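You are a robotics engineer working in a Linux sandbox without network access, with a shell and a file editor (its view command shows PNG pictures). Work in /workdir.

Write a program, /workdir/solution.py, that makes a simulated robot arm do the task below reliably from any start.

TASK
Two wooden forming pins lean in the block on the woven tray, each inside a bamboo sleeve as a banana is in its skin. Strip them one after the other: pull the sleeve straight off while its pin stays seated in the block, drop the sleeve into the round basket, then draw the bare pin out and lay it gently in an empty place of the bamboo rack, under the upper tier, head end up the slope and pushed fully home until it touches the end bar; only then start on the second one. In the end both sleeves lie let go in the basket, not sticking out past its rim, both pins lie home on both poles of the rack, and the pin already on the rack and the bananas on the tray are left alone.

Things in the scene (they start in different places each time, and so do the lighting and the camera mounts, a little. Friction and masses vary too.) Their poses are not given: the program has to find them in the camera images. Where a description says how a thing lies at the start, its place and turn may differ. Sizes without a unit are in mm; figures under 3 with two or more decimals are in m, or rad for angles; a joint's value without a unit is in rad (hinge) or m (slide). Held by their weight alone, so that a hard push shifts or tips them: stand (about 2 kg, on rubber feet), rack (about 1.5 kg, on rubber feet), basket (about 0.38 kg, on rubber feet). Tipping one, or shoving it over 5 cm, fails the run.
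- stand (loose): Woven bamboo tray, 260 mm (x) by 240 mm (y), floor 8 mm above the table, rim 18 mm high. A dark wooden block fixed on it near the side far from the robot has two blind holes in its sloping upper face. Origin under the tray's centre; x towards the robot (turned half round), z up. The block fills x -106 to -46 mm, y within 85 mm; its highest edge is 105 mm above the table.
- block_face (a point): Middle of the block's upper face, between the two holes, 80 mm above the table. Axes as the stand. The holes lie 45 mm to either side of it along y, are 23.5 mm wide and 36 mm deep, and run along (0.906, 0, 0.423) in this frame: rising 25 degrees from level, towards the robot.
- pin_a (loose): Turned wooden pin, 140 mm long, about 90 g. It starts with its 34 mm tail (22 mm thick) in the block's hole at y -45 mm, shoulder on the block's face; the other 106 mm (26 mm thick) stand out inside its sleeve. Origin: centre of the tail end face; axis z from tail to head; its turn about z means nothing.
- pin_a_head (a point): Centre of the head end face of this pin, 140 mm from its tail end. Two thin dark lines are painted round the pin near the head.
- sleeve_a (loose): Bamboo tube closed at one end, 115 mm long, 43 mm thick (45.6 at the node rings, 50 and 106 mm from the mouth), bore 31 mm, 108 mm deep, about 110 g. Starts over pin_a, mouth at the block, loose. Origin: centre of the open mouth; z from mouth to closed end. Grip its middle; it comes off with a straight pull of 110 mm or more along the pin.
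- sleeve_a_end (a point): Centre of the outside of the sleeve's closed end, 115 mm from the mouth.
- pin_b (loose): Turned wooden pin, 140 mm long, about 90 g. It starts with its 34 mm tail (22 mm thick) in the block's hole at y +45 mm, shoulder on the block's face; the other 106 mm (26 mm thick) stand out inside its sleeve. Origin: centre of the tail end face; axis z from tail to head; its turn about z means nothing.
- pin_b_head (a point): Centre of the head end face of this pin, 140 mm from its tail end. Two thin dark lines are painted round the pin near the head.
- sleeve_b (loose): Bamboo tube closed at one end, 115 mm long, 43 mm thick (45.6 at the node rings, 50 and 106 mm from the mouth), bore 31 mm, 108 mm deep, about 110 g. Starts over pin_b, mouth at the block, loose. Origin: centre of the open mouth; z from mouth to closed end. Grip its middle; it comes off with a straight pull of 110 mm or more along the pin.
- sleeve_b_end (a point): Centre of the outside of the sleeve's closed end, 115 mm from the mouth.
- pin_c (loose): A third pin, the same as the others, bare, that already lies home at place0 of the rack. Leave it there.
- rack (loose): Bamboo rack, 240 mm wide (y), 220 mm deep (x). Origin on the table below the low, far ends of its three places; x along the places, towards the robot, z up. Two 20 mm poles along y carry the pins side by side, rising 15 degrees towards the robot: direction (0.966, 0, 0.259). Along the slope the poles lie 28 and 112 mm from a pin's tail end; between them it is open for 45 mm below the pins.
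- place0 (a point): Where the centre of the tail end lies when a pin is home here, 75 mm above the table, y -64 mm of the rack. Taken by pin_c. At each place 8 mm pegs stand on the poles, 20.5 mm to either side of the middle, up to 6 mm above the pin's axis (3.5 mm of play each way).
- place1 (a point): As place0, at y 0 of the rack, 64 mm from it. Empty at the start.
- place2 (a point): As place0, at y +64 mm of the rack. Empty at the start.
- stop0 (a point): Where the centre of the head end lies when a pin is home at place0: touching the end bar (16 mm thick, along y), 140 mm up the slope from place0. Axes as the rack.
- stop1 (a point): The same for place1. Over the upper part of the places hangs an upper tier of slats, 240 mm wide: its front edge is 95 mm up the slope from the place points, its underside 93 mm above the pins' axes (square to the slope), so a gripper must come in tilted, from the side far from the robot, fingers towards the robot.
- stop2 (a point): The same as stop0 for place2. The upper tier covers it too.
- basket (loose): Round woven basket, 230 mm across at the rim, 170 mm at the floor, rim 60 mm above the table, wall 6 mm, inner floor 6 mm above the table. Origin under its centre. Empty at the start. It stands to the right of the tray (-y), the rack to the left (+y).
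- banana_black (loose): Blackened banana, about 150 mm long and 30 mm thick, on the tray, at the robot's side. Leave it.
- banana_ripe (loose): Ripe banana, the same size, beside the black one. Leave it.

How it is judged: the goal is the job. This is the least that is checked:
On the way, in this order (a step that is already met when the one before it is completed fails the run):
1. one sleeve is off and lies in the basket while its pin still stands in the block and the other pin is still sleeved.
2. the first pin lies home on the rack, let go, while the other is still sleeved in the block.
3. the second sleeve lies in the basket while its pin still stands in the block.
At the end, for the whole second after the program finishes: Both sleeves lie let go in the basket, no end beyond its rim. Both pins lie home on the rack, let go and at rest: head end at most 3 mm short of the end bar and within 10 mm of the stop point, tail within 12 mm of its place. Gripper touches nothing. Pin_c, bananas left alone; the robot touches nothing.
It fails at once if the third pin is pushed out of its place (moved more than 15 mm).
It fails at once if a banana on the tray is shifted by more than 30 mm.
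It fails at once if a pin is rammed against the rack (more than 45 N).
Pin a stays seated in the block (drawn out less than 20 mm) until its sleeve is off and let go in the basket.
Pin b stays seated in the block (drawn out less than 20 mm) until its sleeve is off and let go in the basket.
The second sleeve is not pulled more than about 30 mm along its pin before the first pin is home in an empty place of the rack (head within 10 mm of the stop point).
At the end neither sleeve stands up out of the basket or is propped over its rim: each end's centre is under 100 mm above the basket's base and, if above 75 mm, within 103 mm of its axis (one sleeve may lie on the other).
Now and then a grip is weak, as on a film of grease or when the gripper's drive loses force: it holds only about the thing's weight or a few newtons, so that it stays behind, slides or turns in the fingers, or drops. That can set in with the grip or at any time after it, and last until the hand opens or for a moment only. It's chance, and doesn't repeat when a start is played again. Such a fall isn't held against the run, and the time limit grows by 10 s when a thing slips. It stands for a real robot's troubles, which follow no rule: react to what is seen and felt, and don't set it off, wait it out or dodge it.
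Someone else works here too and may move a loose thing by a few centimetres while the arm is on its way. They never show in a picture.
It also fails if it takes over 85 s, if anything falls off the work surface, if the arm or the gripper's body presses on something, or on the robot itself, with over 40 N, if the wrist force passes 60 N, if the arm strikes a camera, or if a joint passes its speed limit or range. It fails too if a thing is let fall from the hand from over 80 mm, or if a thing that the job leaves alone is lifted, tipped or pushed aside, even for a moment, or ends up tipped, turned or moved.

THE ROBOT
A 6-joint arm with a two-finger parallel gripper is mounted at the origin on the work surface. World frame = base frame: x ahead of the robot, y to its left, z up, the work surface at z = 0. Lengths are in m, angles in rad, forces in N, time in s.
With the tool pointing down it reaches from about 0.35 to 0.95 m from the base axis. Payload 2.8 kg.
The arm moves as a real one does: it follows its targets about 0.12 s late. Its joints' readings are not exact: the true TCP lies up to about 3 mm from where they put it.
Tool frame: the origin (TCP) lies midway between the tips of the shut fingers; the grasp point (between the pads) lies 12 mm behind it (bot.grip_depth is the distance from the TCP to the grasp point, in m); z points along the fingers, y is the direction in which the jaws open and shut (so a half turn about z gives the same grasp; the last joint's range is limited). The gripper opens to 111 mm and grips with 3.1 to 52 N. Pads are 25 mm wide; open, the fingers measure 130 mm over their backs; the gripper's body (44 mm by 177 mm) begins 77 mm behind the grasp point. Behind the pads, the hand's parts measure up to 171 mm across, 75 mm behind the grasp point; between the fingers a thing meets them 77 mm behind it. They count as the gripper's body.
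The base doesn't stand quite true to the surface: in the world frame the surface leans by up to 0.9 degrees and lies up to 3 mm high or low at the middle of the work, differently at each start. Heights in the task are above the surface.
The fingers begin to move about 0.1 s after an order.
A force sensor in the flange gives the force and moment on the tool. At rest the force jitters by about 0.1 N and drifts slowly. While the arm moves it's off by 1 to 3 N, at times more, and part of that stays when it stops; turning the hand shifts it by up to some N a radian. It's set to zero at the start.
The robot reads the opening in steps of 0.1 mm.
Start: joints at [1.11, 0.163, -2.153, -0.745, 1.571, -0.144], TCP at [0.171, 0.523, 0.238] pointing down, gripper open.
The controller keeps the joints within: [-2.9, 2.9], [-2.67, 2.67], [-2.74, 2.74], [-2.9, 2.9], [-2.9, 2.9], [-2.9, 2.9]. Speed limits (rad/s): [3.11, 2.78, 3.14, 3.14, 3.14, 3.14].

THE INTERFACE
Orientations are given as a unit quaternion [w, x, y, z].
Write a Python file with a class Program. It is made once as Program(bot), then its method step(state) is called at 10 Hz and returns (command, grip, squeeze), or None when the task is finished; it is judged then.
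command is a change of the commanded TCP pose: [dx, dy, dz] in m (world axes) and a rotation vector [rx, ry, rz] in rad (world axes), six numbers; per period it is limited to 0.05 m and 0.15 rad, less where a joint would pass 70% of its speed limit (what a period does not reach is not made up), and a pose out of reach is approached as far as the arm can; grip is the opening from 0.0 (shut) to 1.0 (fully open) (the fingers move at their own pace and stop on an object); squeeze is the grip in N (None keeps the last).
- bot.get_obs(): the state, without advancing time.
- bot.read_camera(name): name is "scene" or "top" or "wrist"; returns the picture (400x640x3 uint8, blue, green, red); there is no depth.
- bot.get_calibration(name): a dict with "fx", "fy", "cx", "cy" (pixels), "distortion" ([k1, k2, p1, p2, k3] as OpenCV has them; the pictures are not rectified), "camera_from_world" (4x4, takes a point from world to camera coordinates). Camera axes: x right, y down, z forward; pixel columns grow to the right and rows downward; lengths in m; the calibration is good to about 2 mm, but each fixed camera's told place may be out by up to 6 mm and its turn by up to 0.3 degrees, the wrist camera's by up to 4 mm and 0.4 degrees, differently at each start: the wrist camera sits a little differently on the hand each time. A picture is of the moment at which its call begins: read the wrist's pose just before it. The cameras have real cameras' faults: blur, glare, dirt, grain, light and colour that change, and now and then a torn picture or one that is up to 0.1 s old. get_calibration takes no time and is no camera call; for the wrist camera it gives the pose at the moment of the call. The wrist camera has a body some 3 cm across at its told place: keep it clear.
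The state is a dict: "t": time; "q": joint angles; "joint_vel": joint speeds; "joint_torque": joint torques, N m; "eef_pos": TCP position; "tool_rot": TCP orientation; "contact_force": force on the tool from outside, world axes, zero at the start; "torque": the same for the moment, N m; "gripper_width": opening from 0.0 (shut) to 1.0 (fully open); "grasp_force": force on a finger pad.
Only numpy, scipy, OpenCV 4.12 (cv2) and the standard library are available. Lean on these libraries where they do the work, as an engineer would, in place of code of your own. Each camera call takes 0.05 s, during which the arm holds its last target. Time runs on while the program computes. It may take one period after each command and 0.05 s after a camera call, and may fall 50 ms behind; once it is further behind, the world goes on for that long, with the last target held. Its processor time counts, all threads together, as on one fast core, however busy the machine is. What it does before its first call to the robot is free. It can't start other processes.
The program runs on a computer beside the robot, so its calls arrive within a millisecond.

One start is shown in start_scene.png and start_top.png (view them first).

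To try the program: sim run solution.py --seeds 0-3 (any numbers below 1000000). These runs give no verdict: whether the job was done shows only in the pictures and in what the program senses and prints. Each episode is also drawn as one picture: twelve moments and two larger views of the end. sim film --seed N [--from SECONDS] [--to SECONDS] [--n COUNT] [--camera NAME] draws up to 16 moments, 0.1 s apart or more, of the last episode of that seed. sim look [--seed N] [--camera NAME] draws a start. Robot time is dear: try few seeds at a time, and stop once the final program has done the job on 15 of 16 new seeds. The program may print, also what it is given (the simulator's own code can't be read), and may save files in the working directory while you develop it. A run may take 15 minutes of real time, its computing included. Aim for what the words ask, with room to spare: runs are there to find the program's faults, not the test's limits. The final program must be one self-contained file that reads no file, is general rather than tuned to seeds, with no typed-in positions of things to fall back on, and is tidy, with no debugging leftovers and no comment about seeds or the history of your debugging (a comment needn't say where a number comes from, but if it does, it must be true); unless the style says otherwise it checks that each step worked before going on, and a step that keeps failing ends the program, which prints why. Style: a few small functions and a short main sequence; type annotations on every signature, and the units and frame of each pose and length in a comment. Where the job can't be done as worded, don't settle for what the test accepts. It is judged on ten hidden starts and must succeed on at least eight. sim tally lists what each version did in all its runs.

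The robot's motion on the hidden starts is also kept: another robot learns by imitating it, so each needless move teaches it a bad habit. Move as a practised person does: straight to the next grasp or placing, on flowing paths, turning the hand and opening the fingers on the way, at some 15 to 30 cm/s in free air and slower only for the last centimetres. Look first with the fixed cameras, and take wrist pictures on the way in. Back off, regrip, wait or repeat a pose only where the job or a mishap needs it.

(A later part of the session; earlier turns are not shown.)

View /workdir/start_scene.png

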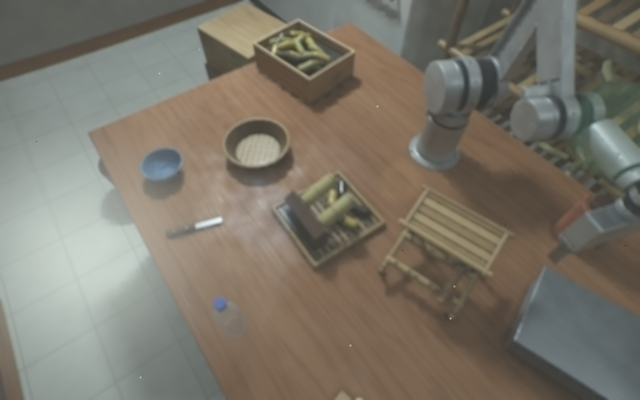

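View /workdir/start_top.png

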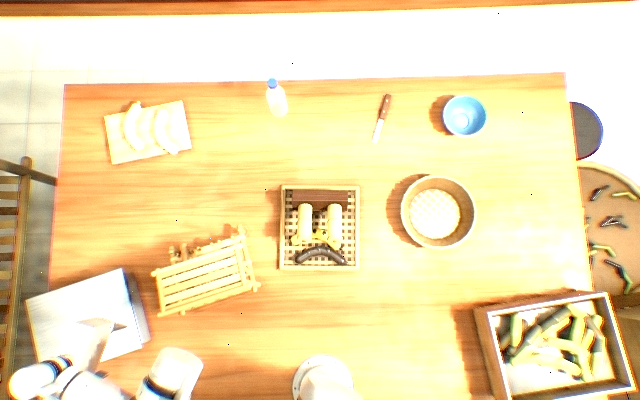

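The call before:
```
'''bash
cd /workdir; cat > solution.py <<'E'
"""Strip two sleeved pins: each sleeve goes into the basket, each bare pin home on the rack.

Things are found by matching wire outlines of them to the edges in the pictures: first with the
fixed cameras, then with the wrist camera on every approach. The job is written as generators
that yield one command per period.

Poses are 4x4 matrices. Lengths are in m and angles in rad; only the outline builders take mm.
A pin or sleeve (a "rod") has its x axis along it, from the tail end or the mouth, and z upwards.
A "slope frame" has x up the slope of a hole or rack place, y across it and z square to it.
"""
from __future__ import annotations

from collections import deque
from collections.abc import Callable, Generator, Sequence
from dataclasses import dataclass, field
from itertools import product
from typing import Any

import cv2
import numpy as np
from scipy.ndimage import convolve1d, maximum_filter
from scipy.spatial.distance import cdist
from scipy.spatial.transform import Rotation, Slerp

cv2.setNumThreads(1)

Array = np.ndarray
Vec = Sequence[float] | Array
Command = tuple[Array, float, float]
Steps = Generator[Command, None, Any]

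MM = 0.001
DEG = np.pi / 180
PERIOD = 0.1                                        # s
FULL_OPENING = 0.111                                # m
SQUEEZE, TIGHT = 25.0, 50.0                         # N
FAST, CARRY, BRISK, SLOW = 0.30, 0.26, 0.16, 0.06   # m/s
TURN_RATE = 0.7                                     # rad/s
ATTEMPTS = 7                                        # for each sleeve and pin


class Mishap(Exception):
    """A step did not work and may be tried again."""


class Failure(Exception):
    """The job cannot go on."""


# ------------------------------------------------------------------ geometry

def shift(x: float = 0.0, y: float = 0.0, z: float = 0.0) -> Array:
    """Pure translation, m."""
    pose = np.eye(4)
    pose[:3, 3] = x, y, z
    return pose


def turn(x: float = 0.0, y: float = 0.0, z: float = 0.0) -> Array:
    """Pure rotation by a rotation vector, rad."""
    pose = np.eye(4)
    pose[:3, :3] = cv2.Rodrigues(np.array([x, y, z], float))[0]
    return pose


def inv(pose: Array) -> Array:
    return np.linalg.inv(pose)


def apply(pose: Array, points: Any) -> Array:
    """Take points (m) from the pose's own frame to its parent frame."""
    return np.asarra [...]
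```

        return apply(pose, np.outer(np.linspace(0, self.length, 9), [1, 0, 0]))


SLEEVE = Kind("sleeve", add_sleeve, 0.115, 0.0217, shift(0.001, 0, -0.0035) @ turn(y=3.5 * DEG),
              0.105, np.array([0.145, 0, -0.002]), 0.066, 0.0)
PIN = Kind("pin", add_pin, 0.140, 0.013, turn(y=2.5 * DEG) @ shift(-0.034, 0, -0.0007),
           0.034, np.array([0.080, 0, -0.001]), 0.073, 15 * DEG)
BLOCK = block_shape()


# -------------------------------------------------------------------- vision

class View:
    """One rectified picture, prepared for matching edges."""

    def __init__(self, picture: Array, told: dict[str, Any], tcp: Array = OWN) -> None:
        self.matrix = np.array([[told["fx"], 0, told["cx"]], [0, told["fy"], told["cy"]], [0, 0, 1]])
        self.camera_from_world = np.asarray(told["camera_from_world"])
        self.tcp = tcp                                       # world frame, when the picture was taken
        self.solids: list[tuple[Shape, Array]] = []          # things that may be in the way, with world poses
        self.clear = np.zeros(picture.shape[:2], np.uint8)   # 0 where the picture is not to be used
        self.clear[4:-4, 4:-4] = 1
        self.blurred: dict[float, Array] = {}
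        if np.any(told["distortion"]):
            picture = cv2.undistort(picture, self.matrix, np.asarray(told["distortion"]))
        # Brightness and two colour contrasts, on a log scale, each in units of its own grain.
        levels = np.log(np.arange(256) + 0.15 * picture[::8, ::8].mean() + 1).astype(np.float32)
        mixing = np.array([[0.2, 0.5, 0.3], [0, 1, -1], [1, -0.5, -0.5]])
        colour = cv2.GaussianBlur(cv2.transform(cv2.LUT(picture, levels), mixing), (0, 0), 0.8)
        grain = np.abs(colour[1::6, 1::6] - colour[:-1:6, :-1:6]).reshape(-1, 3)
        self.colour = cv2.transform(colour, np.diag(1 / (np.percentile(grain, 70, axis=0) + 0.001)))

    def project(self, points: Array) -> Array:
        """Pixels of points given in the camera's frame, m."""
        return points[:, :2] / np.maximum(points[:, 2:], 0.01) * self.matrix.diagonal()[:2] + self.matrix[:2, 2]

    def cover(self, points: Array) -> None:
        """Leave out the part of the picture within the hull of these points (world, m)."""
        pixels = self.project(apply(self.camera_from_world, points))
        cv2.fillConvexPoly(self.clear, cv2.convexHull(pixels.astype(np.int32)), 0)

    def directions(self, blur: float) -> Array:
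        """Edge direction at each pixel as (cos, sin) of twice its angle, faded where edges are weak."""
        if blur not in self.blurred:
            dx, dy = (cv2.Sobel(self.colour, -1, *order, scale=1 / 8) for order in ((1, 0), (0, 1)))
            xx, yy, xy = (cv2.transform(p, np.ones((1, 3))) for p in (dx * dx, dy * dy, dx * dy))
            weight = self.clear / (xx + yy + 8)
            self.blurred[blur] = cv2.GaussianBlur(cv2.merge([(xx - yy) * weight, 2 * xy * weight]), (0, 0), blur)
        return self.blurred[blur]

    def outline(self, shape: Shape, pose: Array, clip: bool = True) -> tuple[Array, Array, Array]:
        """Visible edge points (shape's frame, m) of a shape at a world pose, their pixels and their normals."""
        camera = self.camera_from_world @ pose
        eye = inv(camera)[:3, 3]
        points, along = shape.edges[:, :3], shape.edges[:, 3:6]
        points = points + shape.edges[:, 6:] * unit(np.cross(along, points - eye))
        pixels = self.project(apply(camera, points))
        tangents = unit(self.project(apply(camera, points + along * MM)) - pixels)
        keep = apply(camera, points)[:, 2] > 0.04
        if clip:
            column, row = np.clip(pixels, 0, np.array(self.clear.shape[::-1]) - 1).astype(int).T
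            keep &= self.clear[row, column] > 0
        for solid, place in [(shape, pose), *(self.solids if clip else [])]:
            frame = inv(place) @ pose
            keep[keep] = ~solid.hides(apply(frame, eye), apply(frame, points[keep]))
        return points[keep], pixels[keep], tangents[keep] @ [[0, 1], [-1, 0]]

    def edges_near(self, pixels: Array, normals: Array, reach: int) -> tuple[Array, Array]:
        """Offsets (pixels, along the normals) and strengths (0 to 1) of the edges near each pixel."""
        steps = np.arange(-reach - 2, reach + 3)
        across = pixels[:, None] + normals[:, None] * steps[:, None]
        tangents = (normals @ [[0, 1], [-1, 0]])[:, None]
        strips = [cv2.remap(self.colour, (across + k * tangents).astype(np.float32), None, cv2.INTER_LINEAR,
                            borderMode=cv2.BORDER_REPLICATE) for k in (-2, 0, 2)]
        profile = sum(strips) / 3
        slope = np.linalg.norm(profile[:, 2:] - profile[:, :-2], axis=2) / 2
        askew = np.linalg.norm(strips[2] - strips[0], axis=2)[:, 2:-2] / 4
        left, mid, right = slope[:, :-2], slope[:, 1:-1], slope[:, 2:]
        peak = (mid > left) & (mid >= right)
        offsets = steps[2:-2] + peak * (right - left) / (2 * np.maximum(2 * mid - left - right, 1e-6))
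        return offsets, peak * mid ** 2 / (mid ** 2 + 6 * askew ** 2 + 4)


@dataclass
class Match:
    pose: Array      # world frame
    quality: float   # mean strength of the edges found on the outline, 0 to 1
    count: int       # outline points in view

    @property
    def score(self) -> float:
        return self.quality * self.count / (self.count + 30)


def fit(views: Sequence[View], shape: Shape, pose: Array, slack: Vec, reaches: Sequence[int]) -> Match:
    """Pull an outline from a world pose onto the nearest edges, looking `reaches` pixels far in turn.
    `slack` is the pose's uncertainty along and about its own axes, m and rad."""
    prior, moved = np.diag(1 / np.square(slack)), np.zeros(6)
    for reach in reaches:
        rows = []
        for view in views:
            points, pixels, normals = view.outline(shape, pose)
            if len(points):
                camera = view.camera_from_world @ pose
                seen = apply(camera, points)
                rate = normals * view.matrix.diagonal()[:2] / seen[:, 2:]
                rate = np.c_[rate, -(rate * seen[:, :2]).sum(1) / seen[:, 2]] @ camera[:3, :3]
                rows.append((np.c_[rate, np.cross(points, rate)], *view.edges_near(pixels, normals, reach)))
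        if not rows:
            return Match(pose, 0.0, 0)
        jacobian, offsets, strength = map(np.concatenate, zip(*rows))
        change = np.zeros(6)
        for spread in np.geomspace(reach / 2, max(reach / 7, 0.8), 6):
            likely = strength * np.exp(-0.5 * ((offsets - (jacobian @ change)[:, None]) / spread) ** 2)
            weight = likely / (likely.sum(1, keepdims=True) + 0.3) / (2 * spread) ** 2
            change = np.linalg.solve(jacobian.T * weight.sum(1) @ jacobian + prior,
                                     jacobian.T @ (weight * offsets).sum(1) - prior @ moved)
        pose, moved = pose @ shift(*change[:3]) @ turn(*change[3:]), moved + change
    return Match(pose, float(likely.max(1).mean()), len(likely))


def best_fit(views: Sequence[View], shape: Shape, guesses: Sequence[Array], slack: Vec,
             reaches: Sequence[int], favour: float = 1.1) -> Match:
    """The best of the fits from several world poses; the first one's score counts `favour` times."""
    first = fit(views, shape, guesses[0], slack, reaches)
    rivals = [fit(views, shape, guess, slack, reaches) for guess in guesses[1:] if gap(guess, first.pose) > 0.006]
    return max([first, *(m for m in rivals if m.score > favour * first.score)], key=lambda m: m.score)


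def lattice(across: Vec, along: Vec, step: float) -> Array:
    """A grid of offsets that spans plus and minus two vectors (world, m)."""
    a, b = (np.outer(np.linspace(-1, 1, 2 * round(np.linalg.norm(v) / step) + 1), v) for v in (across, along))
    return a[:, None] + b


def search(views: Sequence[View], shape: Shape, starts: Sequence[Array], offsets: Array,
           blur: float, keep: int = 1) -> list[Array]:
    """The world poses that line up best with the edges, among the starts moved by a grid of offsets (world, m)."""
    grid = offsets.reshape(-1, 3)
    scores = np.zeros((len(starts), len(grid)), np.float32)
    for (score, start), view in product(zip(scores, starts), views):
        points, _, normals = view.outline(shape, start, clip=False)
        if len(points):
            some = np.linspace(0, len(points) - 1, min(len(points), 120)).astype(int)
            lens = view.matrix @ view.camera_from_world[:3]
            here = np.float32(apply(lens @ start, points[some])).T[:, :, None]
            u, v, depth = here + np.float32(np.einsum("ij,kj->ik", lens[:, :3], grid))[:, None]
            found = cv2.remap(view.directions(blur), u / depth, v / depth, cv2.INTER_NEAREST)
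            x, y = np.float32(normals[some].T)
            for channel, expected in enumerate((x * x - y * y, 2 * x * y)):
                score += np.einsum("i,ij->j", expected, found[..., channel]) / len(some)
    scores = scores.reshape(len(starts), *offsets.shape[:-1])
    peaks = np.flatnonzero(scores == maximum_filter(scores, 3))
    best = peaks[np.argsort(-scores.flat[peaks])[:keep]]
    return [shift(*grid[i % len(grid)]) @ starts[i // len(grid)] for i in best]


class Estimate:
    """A pose that follows its latest sightings and ignores a stray one."""

    def __init__(self, pose: Array) -> None:
        self.pose = pose
        self.latest = deque([pose, pose], maxlen=3)
        self.sightings = 0

    def add(self, pose: Array) -> None:
        self.latest.append(pose)
        self.sightings += 1
        self.pose = min(reversed(self.latest), key=lambda a: sum(gap(a, b) for b in self.latest))


class Fixture(Estimate):
    """The stand, the rack or the basket, with its pose in the world frame."""

    def __init__(self, name: str, shape: Shape, views: Sequence[View], middle: Vec, half: Vec, yaws: Vec) -> None:
        """Find it in the fixed cameras, within `half` of `middle` (world x and y, m)."""
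        starts = [shift(*middle) @ turn(z=yaw) for yaw in yaws]
        guesses = search(views, shape, starts, lattice((half[0], 0, 0), (0, half[1], 0), 0.008), blur=1.5, keep=3)
        match = best_fit(views, shape, guesses, (0.01, 0.01, 0.003, 0.005, 0.005, 0.08), (4, 3))
        if match.quality < 0.12:
            raise Failure(f"the {name} is not to be seen")
        super().__init__(match.pose)
        self.name, self.shape = name, shape
        self.turns = np.arange(-12, 13, 4) * DEG if len(yaws) > 1 else [0.0]

    def track(self, view: View) -> Array | None:
        """Its world pose in a wrist picture, also if someone has moved it; None if it is not seen."""
        if len(view.outline(self.shape, self.pose)[0]) < 60:
            return None
        level = shift(*self.pose[:3, 3]) @ turn(z=heading(self.pose))
        starts = [level @ turn(z=angle) for angle in self.turns]
        moved = search([view], self.shape, starts, lattice((0.065, 0, 0), (0, 0.065, 0), 0.005), blur=4)
        match = best_fit([view], self.shape, [level, *moved], (0.02, 0.02, 0.005, 0.008, 0.008, 0.1), (14, 7, 4))
        if match.quality < 0.22 or match.count < 60:
            return None
        self.add(match.pose)
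        return match.pose


def see_in_hole(view: View, kind: Kind, hole: Array, expected: Array) -> Match:
    """A rod in a hole (slope frame, world), seated or partly drawn; `expected` is in the hole's frame."""
    middle = hole @ shift(kind.engaged / 2) @ kind.seat
    offsets = lattice(hole[:3, 0] * kind.engaged / 2, hole[:3, 2] * 0.003, 0.002)
    drawn = search([view], kind.shape, [middle @ turn(y=sag * DEG) for sag in (0, 3, 7)], offsets, blur=4)
    slack = (0.003, 0.001, 0.001, 1e-4, 0.015, 0.02)
    return best_fit([view], kind.shape, [hole @ expected, *drawn], slack, (10, 6, 3), favour=1.25)


def see_in_hand(view: View, kind: Kind, expected: Array) -> Match:
    """A rod between the fingers, also if it has slid or turned from `expected` (tool frame)."""
    pivot = view.tcp @ shift(z=-0.016)
    starts = [pivot @ turn(y=angle * DEG) @ inv(pivot) @ view.tcp @ expected for angle in range(-48, 49, 8)]
    slipped = search([view], kind.shape, starts, lattice(pivot[:3, 0] * 0.06, pivot[:3, 2] * 0.015, 0.003), blur=4)
    slack = (0.005, 0.0005, 0.002, 1e-4, 0.04, 0.004)
    return best_fit([view], kind.shape, [view.tcp @ expected, *slipped], slack, (14, 7, 3), favour=1.3)


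def see_lying(view: View, kind: Kind, expected: Array) -> Match:
    """A free rod near a world pose."""
    return fit([view], kind.shape, unrolled(expected), (0.01, 0.01, 0.006, 1e-4, 0.08, 0.1), (14, 7, 3))


def spot_rods(view: View, kind: Kind, middle: Vec) -> list[Match]:
    """Free rods within 0.2 m of a point on the table (world, m), the likeliest first."""
    centre = shift(-kind.length / 2)
    starts = [shift(*middle) @ shift(z=kind.radius + 0.015) @ turn(z=yaw * DEG) @ centre for yaw in range(0, 180, 6)]
    guesses = search([view], kind.shape, starts, lattice((0.18, 0, 0), (0, 0.22, 0), 0.005), blur=3, keep=10)
    slack = (0.01, 0.01, 0.02, 1e-4, 0.15, 0.1)
    matches = []
    for guess in guesses:
        variants = [guess @ inv(centre) @ turn(z=flip) @ turn(y=pitch * DEG) @ centre
                    for flip, pitch in product((0, np.pi), (0, -18, 18))]
        matches.append(best_fit([view], kind.shape, variants, slack, (8, 5, 3), favour=1.0))
    return sorted(matches, key=lambda m: -m.score)


# -------------------------------------------------------------------- motion

@dataclass
class Waypoint:
    pose: Array           # of the TCP, world frame
    speed: float = FAST   # on the way to it, m/s
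    follow: float = 1.0   # 1 if it moves with the goal when the goal is seen to be elsewhere, 0 if it stays


def timed_path(start: Array, waypoints: Sequence[Waypoint]) -> list[tuple[Array, float]]:
    """TCP pose (world) and `follow` for each period, with corners and changes of speed rounded."""
    poses = np.array([start, *(w.pose for w in waypoints)])
    spans = [max(np.linalg.norm(b[:3, 3] - a[:3, 3]) / w.speed, np.linalg.norm(rotvec(inv(a) @ b)) / TURN_RATE, 1e-3)
             for a, b, w in zip(poses, poses[1:], waypoints)]
    times = np.cumsum([0, *spans])
    ticks = np.clip(np.arange(-1, np.ceil(times[-1] / PERIOD) + 3) * PERIOD, 0, times[-1])
    quats = Slerp(times, Rotation.from_matrix(poses[:, :3, :3]))(ticks).as_quat()
    quats[1:] *= np.cumprod(np.sign((quats[1:] * quats[:-1]).sum(1)))[:, None]
    columns = [*poses[:, :3, 3].T, [0, *(w.follow for w in waypoints)]]
    rows = np.c_[np.transpose([np.interp(ticks, times, column) for column in columns]), quats]
    rows = convolve1d(rows, np.array([2, 3, 4, 3, 2]) / 14, axis=0, mode="nearest")
    return [(shift(*row[:3]) @ turn(*Rotation.from_quat(row[4:]).as_rotvec()), row[3]) for row in rows]


class Robot:
    """The arm, its gripper and its cameras."""

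    def __init__(self, bot: Any) -> None:
        self.bot = bot
        self.state: dict[str, Any] = bot.get_obs()
        self.target = self.tcp          # commanded TCP pose, world frame
        self.opening = FULL_OPENING     # commanded, m
        self.squeeze = SQUEEZE          # commanded, N
        self.forces = deque([self.force], maxlen=12)
        self.mounts: list[Array] = []   # how far off the fingers appear in wrist pictures, tool frame, m

    @property
    def tcp(self) -> Array:
        """Measured TCP pose, world frame."""
        rotation = Rotation.from_quat(self.state["tool_rot"], scalar_first=True)
        return shift(*self.state["eef_pos"]) @ turn(*rotation.as_rotvec())

    @property
    def width(self) -> float:
        """Measured opening, m."""
        return self.state["gripper_width"] * FULL_OPENING

    @property
    def force(self) -> Array:
        """Force on the tool, world axes, N."""
        return np.array(self.state["contact_force"])

    @property
    def idle_force(self) -> Array:
        """What the force sensor has been reading lately, world axes, N."""
        return np.median(self.forces, axis=0)

    def command(self, pose: Array) -> Command:
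        """One period's order to go to a TCP pose (world)."""
        change = np.r_[pose[:3, 3] - self.target[:3, 3], rotvec(pose[:3, :3] @ self.target[:3, :3].T)]
        self.target = pose
        self.forces.append(self.force)
        return change, self.opening / FULL_OPENING, self.squeeze

    def halt(self) -> Steps:
        """Come to rest. If the arm is then far from its target, go on from where it is."""
        for _ in range(4):
            yield self.command(self.target)
        if gap(self.tcp, self.target) > 0.012:
            self.target = self.tcp

    def set_fingers(self, opening: float) -> Steps:
        """Open or shut (m) and wait until the fingers have stopped."""
        self.opening = opening
        for tick in range(15):
            before = self.width
            yield self.command(self.target)
            if abs(self.width - opening) < 0.002 or tick >= 2 and abs(self.width - before) < 0.0005:
                return

    def fixed_views(self) -> list[View]:
        return [View(self.bot.read_camera(name), self.bot.get_calibration(name)) for name in ("scene", "top")]

    def snap(self) -> tuple[dict[str, Any], Array, float, Array]:
        """Calibration, TCP pose (world) and opening (m) of this moment, and the wrist picture."""
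        self.state = self.bot.get_obs()
        return self.bot.get_calibration("wrist"), self.tcp, self.width, self.bot.read_camera("wrist")

    def wrist_view(self, told: dict[str, Any], tcp: Array, width: float, picture: Array) -> View:
        """A snap made ready: the camera's place corrected by where the fingers appear, the fingers masked."""
        view = View(picture, told, tcp)
        view.camera_from_world = view.camera_from_world @ tcp
        if not self.mounts or len(self.mounts) < 7 and abs(width - self.opening) < 0.001:
            fingers = finger_shape(width)
            guess, = search([view], fingers, [OWN], lattice((0.006, 0, 0), (0, 0.006, 0), 0.001), blur=1.5)
            self.mounts.append(fit([view], fingers, guess, [0.003] * 3 + [0.0005] * 3, (5, 3)).pose[:3, 3])
        view.camera_from_world = view.camera_from_world @ shift(*np.median(self.mounts, axis=0)) @ inv(tcp)
        view.clear[-45:] = 0
        for side in (-1, 1):
            view.cover(apply(tcp, [(x, side * (width / 2 + y * MM), z * MM) for x in (-0.014, 0.014)
                                   for y, z in ((-1.5, 2), (9, 2), (-1.5, -90), (15, -90))]))
        return view

    def look(self) -> View:
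        return self.wrist_view(*self.snap())

    def travel(self, waypoints: Sequence[Waypoint], goal: Callable[[], Array] | None = None,
               watch: Callable[[View], None] | None = None, check: Callable[[], None] | None = None,
               within: float = np.inf, touch: float = 25.0) -> Steps:
        """Fly through the waypoints, bending the path as `goal()` (TCP, world) changes.
        `watch` gets wrist pictures `within` that distance (m) of the goal; `check` runs each period.
        A force of `touch` (N) on the last 5 cm ends the move there."""
        path = timed_path(self.target, waypoints)
        planned = aim = waypoints[-1].pose
        shot, index = None, 0
        while index < len(path):
            pose, follow = path[index]
            remaining = gap(pose, planned)
            if shot:
                watch(self.wrist_view(*shot))
                shot = None
            elif watch and remaining < within and index < len(path) - 1:
                shot = self.snap()
            felt = np.linalg.norm(self.force - self.idle_force)
            if felt > (touch if remaining < 0.05 else 25.0):
                yield self.command(self.tcp)
                if felt > 25.0:
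                    raise Mishap("the hand ran into something")
                return
            if check:
                check()
            behind = gap(aim, goal()) if goal else 0.0
            if behind > 1e-5:
                aim = blend(aim, goal(), min(0.5, 0.012 / behind))
            yield self.command(blend(pose, aim @ inv(planned) @ pose, follow))
            if behind < 0.003 + 0.25 * remaining:
                index += 1


# ----------------------------------------------------------------- the scene

class Scene:
    """Where things are, and the free ways between them."""

    def __init__(self, views: Sequence[View]) -> None:
        facing = np.pi + np.arange(-25, 26, 5) * DEG
        self.contents = dict.fromkeys(HOLES, SLEEVE)
        self.stand = Fixture("stand", stand_shape(self.contents), views, (0.6, 0), (0.2, 0.22), facing)
        x, y = self.stand.pose[:2, 3]
        self.rack = Fixture("rack", rack_shape(), views, (x, y + 0.38), (0.16, 0.16), facing + 15 * DEG)
        self.basket = Fixture("basket", basket_shape(), views, (x, y - 0.38), (0.28, 0.2), [0.0])
        self.fixtures = (self.stand, self.rack, self.basket)
        self.basketed: list[Array] = []   # axis points of each sleeve in the basket, from its origin, world axes, m

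    def hole(self, y: float, stand: Array | None = None) -> Array:
        """Slope frame (world) of the hole at y (stand's frame, m)."""
        return (self.stand.pose if stand is None else stand) @ BLOCK_FACE @ shift(y=y)

    def home(self, y: float, rack: Array | None = None) -> Array:
        """World pose of a pin that lies home in the place at y (rack's frame, m)."""
        return (self.rack.pose if rack is None else rack) @ RACK_SLOPE @ shift(y=y) @ PIN_HOME

    def note_taken(self, y: float, kind: Kind) -> None:
        self.contents.pop(y, None)
        if kind is SLEEVE:
            self.contents[y] = PIN
        self.stand.shape = stand_shape(self.contents)

    def table(self, x: float, y: float) -> Array:
        """The point of the table's surface at x, y (world, m)."""
        a, b = self.stand.pose[:3, 3], self.rack.pose[:3, 3]
        across = b[:2] - a[:2]
        return np.array([x, y, a[2] + (b[2] - a[2]) * ((x, y) - a[:2]) @ across / (across @ across)])

    def in_basket(self, pose: Array) -> bool:
        """Whether a sleeve at this world pose lies down in the basket."""
        axis = SLEEVE.axis(pose) - self.basket.pose[:3, 3]
        return bool(np.linalg.norm(axis[:, :2], axis=1).max() < 0.1 and axis[:, 2].max() < 0.09)

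    def obstacles(self) -> tuple[Array, Array]:
        """Centres (world, m) and radii (m) of small balls that cover the fixtures."""
        return (np.vstack([apply(f.pose, f.shape.edges[:, :3]) for f in self.fixtures]),
                np.abs(np.concatenate([f.shape.edges[:, 6] for f in self.fixtures])))

    def clearance(self, tcp: Array, opening: float) -> float:
        """Room (m) left round the hand at a TCP pose (world) and on a straight way in to it."""
        centres, radii = self.obstacles()
        points = apply(inv(tcp), centres)
        finger = opening / 2 + 0.005
        parts = ((0, -finger, 0.013, 0.006, 0), (0, finger, 0.013, 0.006, 0), (0, 0, 0.022, 0.089, -0.086),
                 (0, 0, 0.045, 0.045, -0.15), (0.082, -0.023, 0.02, 0.02, -0.14))   # x, y, half sizes, front z
        return min((np.linalg.norm(np.maximum(np.c_[np.abs(points[:, :2] - (x, y)) - half, points[:, 2] - front], 0),
                                   axis=1) - radii).min() for x, y, *half, front in parts)

    def safe_height(self, points: Array) -> Array:
        """TCP height (world, m) at which the hand and its load pass over each point (world, m)."""
        centres, _ = self.obstacles()
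        return ((cdist(points[:, :2], centres[:, :2]) < 0.08) * (centres[:, 2] + 0.06)).max(1)

    def route(self, start: Array, end: Array, speed: float) -> list[Waypoint]:
        """Waypoints from one TCP pose to another (world), arching over whatever stands between."""
        shares = np.linspace(0, 1, 21)
        line = start[:3, 3] + np.outer(shares, end[:3, 3] - start[:3, 3])
        heights = np.maximum(line[:, 2], self.safe_height(line))
        heights[[0, -1]] = line[[0, -1], 2]
        waypoints, i = [], 0
        while i < len(shares) - 1:
            slopes = (heights[i + 1:] - heights[i]) / (shares[i + 1:] - shares[i])
            i += 1 + int(np.argmax(slopes + 1e-6 * shares[i + 1:]))
            waypoints.append(Waypoint(shift(z=heights[i] - line[i, 2]) @ blend(start, end, shares[i]), speed, shares[i]))
        return waypoints

    def way_out(self, tcp: Array, distance: float = 0.04) -> list[Waypoint]:
        """Back off (m) from a TCP pose (world) along the fingers, and out from under the rack's tier."""
        waypoints = [Waypoint(tcp @ shift(z=-distance), BRISK, 0)]
        x, y, z = apply(inv(self.rack.pose), waypoints[0].pose[:3, 3])
        if -0.03 < x < 0.15 and abs(y) < 0.14 and z < 0.2:
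            move = self.rack.pose[:3, :3] @ [-0.03 - x, 0, max(0.16 - z, 0)]
            waypoints.append(Waypoint(shift(*move) @ waypoints[0].pose, CARRY, 0))
        return waypoints

    def free_grasp(self, kind: Kind, pose: Array) -> Array:
        """The best TCP pose, in its own frame, for gripping a rod that lies at a world pose."""
        options = []
        for flip, slide, lean, roll in product((0, np.pi), (0, -0.015, 0.015, -0.035, 0.035),
                                               (0, -15, 15, -35), (0, -18, 18, -35, 35)):
            grasp = turn(x=roll * DEG) @ grasp_at(kind.along + slide, kind.lean + lean * DEG, 0.016) @ turn(z=flip)
            tcp = pose @ grasp
            tips = apply(tcp, list(product((-0.012, 0.012), (-kind.radius - 0.015, kind.radius + 0.015), [0])))
            on_tray = np.all(np.abs(apply(inv(self.stand.pose), tcp[:3, 3])[:2]) < 0.135)
            floor = self.table(*tcp[:2, 3])[2] + (0.011 if on_tray else 0.003)
            back = max(floor - tips[:, 2].min(), 0) / max(-tcp[2, 2], 0.1)
            twist = abs(wrap(heading(tcp) - bearing(tcp)))
            if back < 0.012 and twist < 140 * DEG and tcp[2, 2] < -0.6:
                cost = 30 * abs(slide) + (abs(lean) + abs(roll)) / 40 + (2.0 * bool(flip) if kind is PIN else twist / 3)
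                options.append((cost, grasp @ shift(z=-back)))
        for room in (0.008, 0.001):
            for _, grasp in sorted(options, key=lambda option: option[0]):
                if self.clearance(pose @ grasp, 2 * kind.radius + 0.018) > room:
                    return grasp
        raise Mishap(f"there is no room to grip the {kind.name}")


# ------------------------------------------------------------------- the job

@dataclass
class Item:
    """The sleeve or pin in work."""
    kind: Kind
    hole: float                    # y of its hole, stand's frame, m
    place: float                   # y of the pin's place, rack's frame, m
    seat: Array | None             # its pose in the hole's slope frame, until it has come free
    gripped: Array | None = None   # its pose in the tool frame as gripped, while it is held
    held: Estimate | None = None   # the same as lately seen
    lost_at: Array | None = None   # where to look for it, world, m
    slips: int = 0                 # since the fingers shut


class Job:
    """The steps of the job. Each leaves its way out in `exit`, for the next to flow on from."""

    def __init__(self, robot: Robot) -> None:
        self.robot = robot
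        self.scene = Scene(robot.fixed_views())
        self.exit: list[Waypoint] = []
        robot.look()

    def run(self) -> Steps:
        for hole, place in zip(HOLES, EMPTY_PLACES):
            yield from self.deliver(Item(SLEEVE, hole, place, SLEEVE.seat), self.drop_in_basket)
            yield from self.deliver(Item(PIN, hole, place, PIN.seat), self.lay_on_rack)
        yield from self.robot.travel(self.exit)

    def deliver(self, item: Item, put: Callable[[Item], Steps]) -> Steps:
        """Take an item from wherever it is and put it away, trying again after a mishap."""
        for _ in range(ATTEMPTS):
            try:
                if item.held is None and item.seat is None:
                    pose = yield from self.find(item)
                    if item.seat is None and pose is None:
                        return
                    if pose is not None:
                        yield from self.take_loose(item, pose)
                if item.held is None:
                    yield from self.take_from_block(item)
                yield from put(item)
                return
            except Mishap as mishap:
                reason = str(mishap)
                print(f"{self.robot.state['t']:.1f} s: {reason}")
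                yield from self.recover(item)
        raise Failure(f"gave up on a {item.kind.name} after {ATTEMPTS} attempts: {reason}")

    def go(self, waypoints: Sequence[Waypoint], **options: Any) -> Steps:
        """Leave the last place, cross to the first waypoint and follow the rest."""
        leaving, self.exit = self.exit, []
        start = leaving[-1].pose if leaving else self.robot.target
        crossing = self.scene.route(start, waypoints[0].pose, waypoints[0].speed)
        yield from self.robot.travel([*leaving, *crossing, *waypoints[1:]], **options)

    # ---- taking

    def take_from_block(self, item: Item) -> Steps:
        robot, scene, kind = self.robot, self.scene, item.kind
        seat = Estimate(item.seat)

        def goal() -> Array:
            return scene.hole(item.hole) @ seat.pose @ kind.grasp

        def watch(view: View) -> None:
            robot.opening = 2 * kind.radius + 0.032
            stand = scene.stand.track(view)
            if stand is not None:
                view.solids = [(BLOCK, stand)]
                hole = scene.hole(item.hole, stand)
                match = see_in_hole(view, kind, hole, item.seat)
                if match.quality > 0.2 and match.count > 25:
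                    seat.add(inv(hole) @ match.pose)

        def check() -> None:
            if not seat.sightings and gap(robot.target, goal()) < 0.035:
                item.seat, item.lost_at = None, goal()[:3, 3]
                raise Mishap(f"the {kind.name} is not seen in the block")

        waypoints = [Waypoint(shift(z=0.09) @ goal() @ shift(z=-0.015)), Waypoint(goal() @ shift(z=-0.03), BRISK),
                     Waypoint(goal(), SLOW)]
        yield from self.go(waypoints, goal=goal, watch=watch, check=check, within=0.3)
        item.seat = seat.pose
        yield from self.grip(item, scene.hole(item.hole) @ seat.pose)
        scene.note_taken(item.hole, kind)
        self.plan_pull(item)

    def plan_pull(self, item: Item) -> None:
        """Make the rest of the straight pull the way out."""
        kind = item.kind
        share = np.clip(1 - self.drawn(item, self.robot.target) / kind.pull[0], 0.1, 1)
        move = self.scene.hole(item.hole)[:3, :3] @ kind.pull * share
        self.exit = [Waypoint(shift(*move * 0.06) @ self.robot.target, SLOW, 0),
                     Waypoint(shift(*move) @ self.robot.target, BRISK, 0)]

    def drawn(self, item: Item, tcp: Array) -> float:
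        """How far (m) the held item is out of its seat with the TCP at a world pose."""
        return (inv(self.scene.hole(item.hole) @ item.kind.seat) @ tcp @ item.held.pose)[0, 3]

    def take_loose(self, item: Item, pose: Array) -> Steps:
        """Pick up an item that lies at a world pose."""
        robot, scene, kind = self.robot, self.scene, item.kind
        lying = Estimate(unrolled(pose))
        grasp = scene.free_grasp(kind, lying.pose)
        item.lost_at = kind.axis(pose).mean(0)

        def goal() -> Array:
            return lying.pose @ grasp

        def watch(view: View) -> None:
            view.solids = [(f.shape, f.pose) for f in scene.fixtures]
            match = see_lying(view, kind, lying.pose)
            if match.quality > 0.22 and match.count > 30:
                lying.add(unrolled(match.pose))

        robot.opening = 2 * kind.radius + 0.022
        yield from self.go([Waypoint(goal() @ shift(z=-0.08))], goal=lambda: goal() @ shift(z=-0.08), watch=watch)
        if lying.sightings < 2:
            raise Mishap(f"the {kind.name} is not where it seemed to be")
        grasp = scene.free_grasp(kind, lying.pose)
        yield from robot.travel([Waypoint(goal() @ shift(z=-0.035), BRISK), Waypoint(goal(), 0.04)],
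                                goal=goal, watch=watch, touch=6.0)
        yield from self.grip(item, lying.pose)
        self.exit = scene.way_out(robot.target, 0.06)

    def grip(self, item: Item, pose: Array) -> Steps:
        """Shut the fingers on an item that is at a world pose."""
        robot = self.robot
        robot.squeeze = SQUEEZE
        yield from robot.set_fingers(0.0)
        if not self.holding(item):
            raise Mishap(f"the fingers missed the {item.kind.name}")
        seen = inv(robot.tcp) @ pose   # the pads have centred it and lined it up
        item.gripped = shift(seen[0, 3], 0, seen[2, 3]) @ turn(y=np.arctan2(-seen[2, 0], seen[0, 0]))
        item.held, item.slips = Estimate(item.gripped), 0

    def release(self, item: Item, extra: float) -> Steps:
        """Open the fingers `extra` (m) wider than the item."""
        item.held, item.lost_at = None, self.robot.tcp[:3, 3]
        yield from self.robot.set_fingers(2 * item.kind.radius + extra)

    # ---- carrying

    def holding(self, item: Item) -> bool:
        return abs(self.robot.width - 2 * item.kind.radius) < 0.006

    def engaged(self, item: Item) -> bool:
        """Whether the held item would stay in the block, or on its pin, if let go."""
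        return item.seat is not None and self.drawn(item, self.robot.target) < item.kind.engaged - 0.015

    def feel_grip(self, item: Item) -> None:
        robot = self.robot
        if not self.holding(item):
            raise Mishap(f"the {item.kind.name} slipped out of the fingers")
        if robot.state["grasp_force"] < 0.6 * SQUEEZE:
            robot.squeeze = TIGHT
            if self.engaged(item):
                raise Mishap(f"the grip on the {item.kind.name} is weak")
        if item.seat is not None and self.drawn(item, robot.tcp) > item.kind.engaged + 0.015:
            item.seat = None

    def see_load(self, item: Item, view: View) -> None:
        """Update the held item's pose in the fingers, then mask it in the picture."""
        kind = item.kind
        view.solids = [(BLOCK, self.scene.stand.pose)] if item.seat is not None else []
        match = see_in_hand(view, kind, item.gripped)
        if match.quality > 0.22 and match.count > 35:
            item.held.add(inv(view.tcp) @ match.pose)
        view.solids = []
        section = (kind.radius + 0.002) * np.exp(1j * np.arange(8) * np.pi / 4)
        view.cover(apply(view.tcp @ item.held.pose, [(x, c.real, c.imag) for x in (0, kind.length) for c in section]))

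    def carry(self, item: Item, waypoints: Sequence[Waypoint], goal: Callable[[], Array],
              fixture: Fixture, touch: float = 25.0) -> Steps:
        """Take the held item to a fixture, watching both on the way."""
        sightings = fixture.sightings

        def watch(view: View) -> None:
            self.see_load(item, view)
            if gap(item.held.pose @ item.kind.grasp, item.gripped @ item.kind.grasp) > 0.018:
                raise Mishap(f"the {item.kind.name} has shifted in the fingers")
            if gap(view.tcp, goal()) < 0.35:
                fixture.track(view)

        def check() -> None:
            self.feel_grip(item)
            if fixture is self.scene.rack and fixture.sightings == sightings and gap(self.robot.target, goal()) < 0.05:
                raise Mishap("the rack is not seen")

        yield from self.go(waypoints, goal=goal, watch=watch, check=check, touch=touch)

    # ---- putting away

    def drop_in_basket(self, item: Item) -> Steps:
        """Lower the sleeve to just above the floor, beside or over one that lies there, and let it go."""
        robot, scene = self.robot, self.scene
        held = item.held.pose
        lean = np.arcsin(held[2, 0])
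        level = inv(turn(y=np.clip(lean, -0.5, 0.5)) @ held)   # the tool tilts no further to level a turned sleeve
        hand = turn(z=bearing(scene.basket.pose) / 2) @ turn(x=np.pi) @ level @ held
        hand = turn(z=bearing(scene.basket.pose) / 2) @ turn(x=np.pi) @ turn(y=np.clip(lean * np.sign(held[0, 0]), -0.5, 0.5))
        axis = SLEEVE.axis(hand @ held)
        spots = [hand[:3, 1] * side - axis.mean(0) for side in (0.033, -0.033)]
        room = [min((cdist((axis + spot)[:, :2], other[:, :2]).min() for other in scene.basketed), default=1.0)
                for spot in spots]
        rise = min(np.sqrt(max(0.058 ** 2 - max(room) ** 2, 0)), 0.045) + np.ptp(axis[:, 2]) / 2
        hand = shift(*spots[int(np.argmax(room))]) @ shift(z=0.037 + rise) @ hand

        def goal() -> Array:
            return shift(*scene.basket.pose[:3, 3]) @ hand

        waypoints = [Waypoint(shift(z=0.09) @ goal(), CARRY), Waypoint(shift(z=0.02) @ goal(), BRISK),
                     Waypoint(goal(), SLOW)]
        yield from self.carry(item, waypoints, goal, scene.basket, touch=7.0)
        pose = robot.tcp @ item.held.pose
        if not scene.in_basket(shift(z=-rise) @ pose):
            raise Mishap("the sleeve did not get down into the basket")
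        yield from self.release(item, 0.014)
        match = see_lying(robot.look(), SLEEVE, shift(z=-0.008) @ pose)
        if match.quality > 0.2:
            pose = match.pose
        if not scene.in_basket(pose):
            raise Mishap("the sleeve does not lie in the basket")
        scene.basketed.append(SLEEVE.axis(pose) - scene.basket.pose[:3, 3])
        self.exit = [Waypoint(shift(z=0.08) @ robot.target, 0.2, 0)]

    def lay_on_rack(self, item: Item) -> Steps:
        """Bring the pin in under the tier, push it home and see that it lies there."""
        robot, scene = self.robot, self.scene

        def short_of_home(x: float, y: float, z: float) -> Array:
            return scene.home(item.place) @ shift(x, y, z) @ inv(item.held.pose)

        def goal() -> Array:
            return short_of_home(-0.007, 0, 0.005)

        if not self.fits_rack(item):
            yield from self.set_down(item)
            raise Mishap("the pin needs a new grip")
        waypoints = [Waypoint(short_of_home(-0.07, 0.015, 0.065), CARRY), Waypoint(short_of_home(-0.025, 0, 0.035), BRISK),
                     Waypoint(short_of_home(-0.013, 0, 0.02), 0.08), Waypoint(goal(), 0.045)]
        if apply(inv(scene.rack.pose), robot.target[:3, 3])[1] > 0.17:
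            waypoints.insert(0, Waypoint(short_of_home(-0.09, 0.17 - item.place, 0.08), CARRY))
        yield from self.carry(item, waypoints, goal, scene.rack, touch=12.0)
        for _ in range(3):
            yield from self.push_home(item)
            yield from self.release(item, 0.016)
            offset = yield from self.see_laid(item)
            if offset is None or offset[0, 3] > -0.002:
                break
            yield from self.grip(item, scene.home(item.place) @ offset)
        if offset is None or not self.is_home(offset):
            raise Mishap("the pin does not lie home")
        add_pin(scene.rack.shape, scene.home(item.place, OWN) @ offset)
        self.exit = scene.way_out(robot.target)

    def fits_rack(self, item: Item) -> bool:
        """Whether the pin, held as it is, can be laid home without the hand touching the rack."""
        hand = inv(item.held.pose)
        tcp = self.scene.home(item.place) @ hand
        return (item.slips < 2 and hand[0, 0] < 0 and 0.05 < hand[0, 3] < 0.1 and hand[2, 3] < -0.002
                and tcp[2, 2] < -0.6 and self.scene.clearance(tcp, 2 * PIN.radius) > 0.004)

    def push_home(self, item: Item) -> Steps:
        """Lower the pin onto the poles and slide it up the slope until the end bar is felt."""
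        robot = self.robot
        home, idle = self.scene.home(item.place), robot.idle_force
        pressed = 0
        for _ in range(25):
            if not self.holding(item):
                raise Mishap("the pin slipped out of the fingers")
            force = (robot.force - idle) @ home[:3, :3]
            at, aim = ((inv(home) @ tcp @ item.held.pose @ shift(PIN.along))[:3, 3] - (PIN.along, 0, 0)
                       for tcp in (robot.tcp, robot.target))   # from home, in the pin's frame
            resistance = -force[0] - 0.6 * max(force[2], 0)
            pressed += pressed > 0 or resistance > (2.0 if at[0] > -0.002 else 6.0) or aim[0] > 0.008
            if pressed > 4 or pressed and (force[2] > 1.0 or at[2] < 0.001):
                return
            forward = np.clip((3.0 - resistance) * 0.0002, -0.001, 0) if pressed else 0.002 if aim[0] < -0.003 else 0.0012
            down = 0.0007 if force[2] > 5.0 else 0.0 if force[2] > 1.5 else max(-0.002 - aim[2], -0.0012)
            aside = np.sign(force[1]) * 0.0005 * (abs(force[1]) > 2.5)
            yield robot.command(shift(*home[:3, :3] @ [forward, aside, down]) @ robot.target)

    def see_laid(self, item: Item) -> Steps:
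        """The pin's pose relative to home if it lies in its place; None if it is not seen there."""
        for _ in range(3):
            view = self.robot.look()
            rack = self.scene.rack.track(view)
            if rack is not None:
                home = self.scene.home(item.place, rack)
                guesses = [home @ shift(-x) for x in (0, 0.008, 0.016)]
                match = best_fit([view], PIN.shape, guesses, (0.005, 0.003, 0.001, 1e-4, 0.015, 0.03), (10, 6, 3))
                if match.quality > 0.2:
                    return inv(home) @ match.pose
            yield self.robot.command(self.robot.target)
        return None

    @staticmethod
    def is_home(offset: Array) -> bool:
        """Whether a pin with this pose relative to home lies on both poles, at the end bar."""
        errors = PIN.axis(offset) - PIN.axis(OWN)
        return bool(abs(errors[-1, 0]) < 0.0025 and np.abs(errors[:, 1:]).max() < 0.007)

    # ---- after a mishap

    def recover(self, item: Item) -> Steps:
        """Stop, take stock of the item and plan a way out."""
        robot, scene = self.robot, self.scene
        leaving = self.exit
        yield from robot.halt()
        if item.held is not None and self.holding(item):
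            for _ in range(2):
                self.see_load(item, robot.look())
            item.gripped, item.slips, robot.squeeze = item.held.pose, item.slips + 1, TIGHT
            if self.engaged(item):
                item.seat = inv(scene.hole(item.hole)) @ robot.tcp @ item.held.pose
                yield from self.release(item, 0.02)
                self.exit = scene.way_out(robot.target)
            elif item.seat is not None:
                self.plan_pull(item)
            else:
                self.exit = leaving or scene.way_out(robot.target, 0.03)
            return
        if item.held is not None:
            item.seat, item.held, item.lost_at = None, None, robot.tcp[:3, 3]
        if robot.opening == 0:
            robot.opening = 2 * item.kind.radius + 0.016
        self.exit = leaving or scene.way_out(robot.target)

    def set_down(self, item: Item) -> Steps:
        """Lay a badly held pin on the table in front of the rack, turned so that it can be gripped well."""
        robot, scene, held = self.robot, self.scene, item.held.pose
        spot = scene.table(*apply(scene.rack.pose, (-0.11, 0.05, 0))[:2])
        twist = 0.0 if held[0, 0] < 0 else -80 * DEG
        lean = np.clip(np.arcsin(held[2, 0]) * np.sign(held[0, 0]), -0.7, 0.7)
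        hand = turn(z=bearing(shift(*spot)) + twist) @ turn(x=np.pi) @ turn(y=lean)
        axis = PIN.axis(hand @ held)
        lowest = min(axis[:, 2].min() - PIN.radius, -0.012 * abs(np.sin(lean)))
        goal = shift(*spot[:2] - axis.mean(0)[:2], spot[2] + 0.003 - lowest) @ hand
        waypoints = [Waypoint(shift(z=0.12) @ goal, CARRY), Waypoint(shift(z=0.03) @ goal, BRISK), Waypoint(goal, 0.04)]
        yield from self.go(waypoints, check=lambda: self.feel_grip(item), touch=5.0)
        yield from self.release(item, 0.02)

    def find(self, item: Item) -> Steps:
        """Look for a lost item from above. Returns its world pose if it lies loose, and None if it is
        still in the block (then `item.seat` is set) or has fallen where it belongs."""
        robot, scene, kind = self.robot, self.scene, item.kind
        onward = -1.0 if kind is SLEEVE else 1.0
        for dx, dy in ((0, 0), (0.1, 0.22 * onward), (-0.12, 0), (0, -0.22 * onward)):
            middle = scene.table(item.lost_at[0] + dx, item.lost_at[1] + dy)
            above = shift(*middle) @ turn(z=bearing(shift(*middle)) / 2) @ shift(0.04, 0, 0.22) @ turn(x=np.pi)
            above[2, 3] = max(above[2, 3], *scene.safe_height(above[None, :3, 3]))
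            yield from self.go([Waypoint(above)], check=self.open_when_clear)
            yield from robot.halt()
            view = robot.look()
            for fixture in scene.fixtures:
                if fixture.track(view) is not None:
                    fixture.add(fixture.latest[-1])
            view.solids = [(f.shape, f.pose) for f in scene.fixtures if f is not scene.stand] + [(BLOCK, scene.stand.pose)]
            match = see_in_hole(view, kind, scene.hole(item.hole), kind.seat)
            if match.score > 0.25:
                item.seat = inv(scene.hole(item.hole)) @ match.pose
                return None
            for match in self.strays(view, kind, middle):
                if kind is SLEEVE and scene.in_basket(match.pose):
                    scene.basketed.append(SLEEVE.axis(match.pose) - scene.basket.pose[:3, 3])
                    return None
                if kind is PIN and self.is_home(inv(scene.home(item.place)) @ match.pose):
                    add_pin(scene.rack.shape, scene.home(item.place, OWN))
                    return None
                return match.pose
        raise Failure(f"the lost {kind.name} is not to be found")

    def open_when_clear(self) -> None:
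        if self.robot.tcp[2, 3] > 0.17:
            self.robot.opening = FULL_OPENING

    def strays(self, view: View, kind: Kind, middle: Array) -> list[Match]:
        """Rods seen near a point (world, m) that are no part of what is known to be there."""
        scene = self.scene
        for fixture in scene.fixtures:
            for pixel in view.outline(fixture.shape, fixture.pose, clip=False)[1]:
                cv2.circle(view.clear, tuple(int(v) for v in np.clip(pixel, -9, 9999)), 5, 0, -1)
        known = [axis + scene.basket.pose[:3, 3] for axis in scene.basketed]
        return [m for m in spot_rods(view, kind, middle) if m.score > 0.2
                and all(np.linalg.norm(axis.mean(0) - kind.axis(m.pose).mean(0)) > 0.03 for axis in known)]


class Program:
    def __init__(self, bot: Any) -> None:
        self.robot = Robot(bot)
        self.steps: Steps | None = None

    def step(self, state: dict[str, Any]) -> Command | None:
        self.robot.state = state
        try:
            self.steps = self.steps or Job(self.robot).run()
            return next(self.steps, None)
        except (Failure, Mishap) as reason:
            print(f"Stopped: {reason}")
            return None
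E
python3 - <<'E'
s=open('/workdir/solution.py').read()
a=s.index("        lean = np.arcsin(held[2, 0])\n");b=s.index("        axis = SLEEVE.axis(hand @ held)")
s=s[:a]+"        hand = levelling_hand(held, bearing(scene.basket.pose) / 2)\n"+s[b:]
a=s.index("        lean = np.clip(np.arcsin(held[2, 0]) * np.sign(held[0, 0]), -0.7");b=s.index("        axis = PIN.axis(hand @ held)")
s=s[:a]+"        hand = levelling_hand(held, bearing(shift(*spot)) + twist)\n"+s[b:]
s=s.replace("-0.012 * abs(np.sin(lean))","-0.012 * abs(hand[2, 0])")
s=s.replace('''class Job:
''','''def levelling_hand(held: Array, yaw: float) -> Array:
    """Tool orientation (world) at a heading (rad), tilted within reason to level a rod held at `held` (tool frame)."""
    return turn(z=yaw) @ turn(x=np.pi) @ turn(y=np.clip(np.arctan(held[2, 0] / held[0, 0]), -0.6, 0.6))


class Job:
''')
open('/workdir/solution.py','w').write(s)
E
cat > dev/wrap.py <<'E'

# ---- dev wrapper
import pickle as _pk, os as _os, time as _tm
_L={'st':[],'ev':[],'pics':[]}
_now=[0.]
def _tr(name,v,sh,m,rel=None):
    _L['ev'].append((_now[0],name,len(_L['pics'])-1,dict(cam=v.camera_from_world,edges=np.float32(sh.edges),rods=sh.cylinders,boxes=list(sh.boxes),pose=m.pose,q=m.quality,n=m.count,rel=rel)))
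def _hook(name,rel):
    f=globals()[name]
    def g(view,kind,*a):
        m=f(view,kind,*a)
        for x in (m[:4] if isinstance(m,list) else [m]): _tr(name[4:],view,kind.shape,x,rel(view,kind,x,*a))
        return m
    globals()[name]=g
_hook('see_in_hole',lambda v,k,m,h,e:inv(h@k.seat)@m.pose)
_hook('see_in_hand',lambda v,k,m,e:inv(v.tcp)@m.pose@k.grasp)
_hook('see_lying',lambda *a:None)
_hook('spot_rods',lambda *a:None)
_bf=best_fit
import sys as _sys
def best_fit(views,shape,*a,**k):
    m=_bf(views,shape,*a,**k);fr=_sys._getframe(1);n=fr.f_code.co_name
    if n in('track','__init__'): _tr(fr.f_locals.get('name') or fr.f_locals['self'].name,views[-1],shape,m)
    if n=='see_laid': _tr('laid',views[0],shape,m,inv(fr.f_locals['home'])@m.pose)
    return m
_job=[None]
def _mark(name):
    f=getattr(Job,name)
    def g(s,item,*a,**k):
        _job[0]=(s,item,name,_now[0]);_L['ev'].append((_now[0],name.upper(),None,(item.kind.name,)));r=yield from f(s,item,*a,**k);return r
    setattr(Job,name,g)
for _n in 'take_from_block take_loose grip release drop_in_basket lay_on_rack push_home recover set_down find'.split(): _mark(_n)
class _Bot:
    def __init__(s,b): s.b=b
    def __getattr__(s,k): return getattr(s.b,k)
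    def read_camera(s,n):
        st=s.b.get_obs();c=s.b.get_calibration(n);im=s.b.read_camera(n);_L['pics'].append((n,st,c,im));return im
_P=Program
class Program(_P):
    def __init__(s,bot): super().__init__(_Bot(bot))
    def step(s,st):
        _now[0]=st['t'];t=_tm.process_time()
        try: r=super().step(st)
        except Exception:
            import traceback;print(traceback.format_exc());r=None
        if r is not None: r=_inject(s,st,r)
        _L['st'].append(dict(st,target=s.robot.target,cpu=_tm.process_time()-t,opening=s.robot.opening,sq=s.robot.squeeze))
        if r is None or st['t']>100:
            r=None
            weak=[round(x['t'],1) for x,y in zip(_L['st'][2:],_L['st']) if y['grasp_force']>20 and x['opening']==0 and x['grasp_force']<20]
            laid=[(a['rel'][:3,3]*1000).round(1).tolist() for t,n,i,a in _L['ev'] if n=='laid']
            f=f'/workdir/data/run_{int(_tm.time())%100000}_{_os.getpid()}.pkl'
            _L['pics']=[(n,a,c,cv2.imencode('.jpg',i,[cv2.IMWRITE_JPEG_QUALITY,96,cv2.IMWRITE_JPEG_SAMPLING_FACTOR,cv2.IMWRITE_JPEG_SAMPLING_FACTOR_444])[1]) for n,a,c,i in _L['pics']]
            _pk.dump(_L,open(f,'wb'));print('log',f[18:-4],'t',round(st['t'],1),'weak',weak,'laid',laid)
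        return r
def _inject(s,st,r): return r
E
cd dev; python3 - <<'E'
s=open('dbg.py').read()
s=s.replace("import vis as V\nfrom vis import *","import sys;sys.path.insert(0,'/workdir')\nimport solution as V\nfrom solution import *\nyaw_of=heading").replace("view.picture","pic").replace("def draw(view,items,f=2)","def draw(view,pic,items,f=2)")
open('dbg.py','w').write(s)
s=open('show.py').read()
s=s.replace("v=View(im,c,ev[0][1]['cam'] if ev else c['camera_from_world'])","v=View(im,c);v.camera_from_world=ev[0][1]['cam'] if ev else c['camera_from_world']").replace("draw(v,[","draw(v,im,[")
open('show.py','w').write(s)
E
cd ..; cat solution.py dev/wrap.py > dev/run.py; time sim run dev/run.py --seeds 1-4
```

```text
seed 1: ran (41.66 s, 0.61 s of it while the program computed)
  peaks (forces smoothed over 0.04 s; joint_speed as a share of its limit): {'wrist_N': 13.43, 'joint_speed': 0.41}
  printed:
    log 16812_15270 t 40.4 weak [] laid [[-0.5, -0.8, -1.0], [-0.2, -1.6, -0.5]]
seed 2: ran (48.45 s, 0.45 s of it while the program computed)
  peaks (forces smoothed over 0.04 s; joint_speed as a share of its limit): {'wrist_N': 12.67, 'joint_speed': 0.44}; upsets: ['basket was moved 19 mm at 8.1 s']
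  printed:
    33.5 s: the grip on the pin is weak
    34.5 s: the pin is not seen in the block
    log 16843_15262 t 47.1 weak [33.7] laid [[0.0, -0.4, 0.0], [0.3, -0.5, -0.2]]
seed 3: ran (41.88 s, 0.58 s of it while the program computed)
  peaks (forces smoothed over 0.04 s; joint_speed as a share of its limit): {'wrist_N': 15.85, 'joint_speed': 0.42}; upsets: ['basket was moved 25 mm at 7.8 s']
  printed:
    log 16802_15264 t 40.6 weak [] laid [[0.2, -0.3, -0.4], [0.3, -1.2, -0.1]]
seed 4: ran (41.63 s, 0.63 s of it while the program computed)
  peaks (forces smoothed over 0.04 s; joint_speed as a share of its limit): {'wrist_N': 16.13, 'joint_speed': 0.44}
  printed:
    log 16818_15266 t 40.3 weak [] laid [[-0.4, -0.7, -0.3], [-0.3, -0.6, -0.5]]
seed 1 drawn, picture: /workdir/pics/film_18_1.png
seed 2 drawn, picture: /workdir/pics/film_18_2.png
seed 3 drawn, picture: /workdir/pics/film_18_3.png
seed 4 drawn, picture: /workdir/pics/film_18_4.png
4 run

real	4m58.360s
user	0m0.037s
sys	0m0.029s
```

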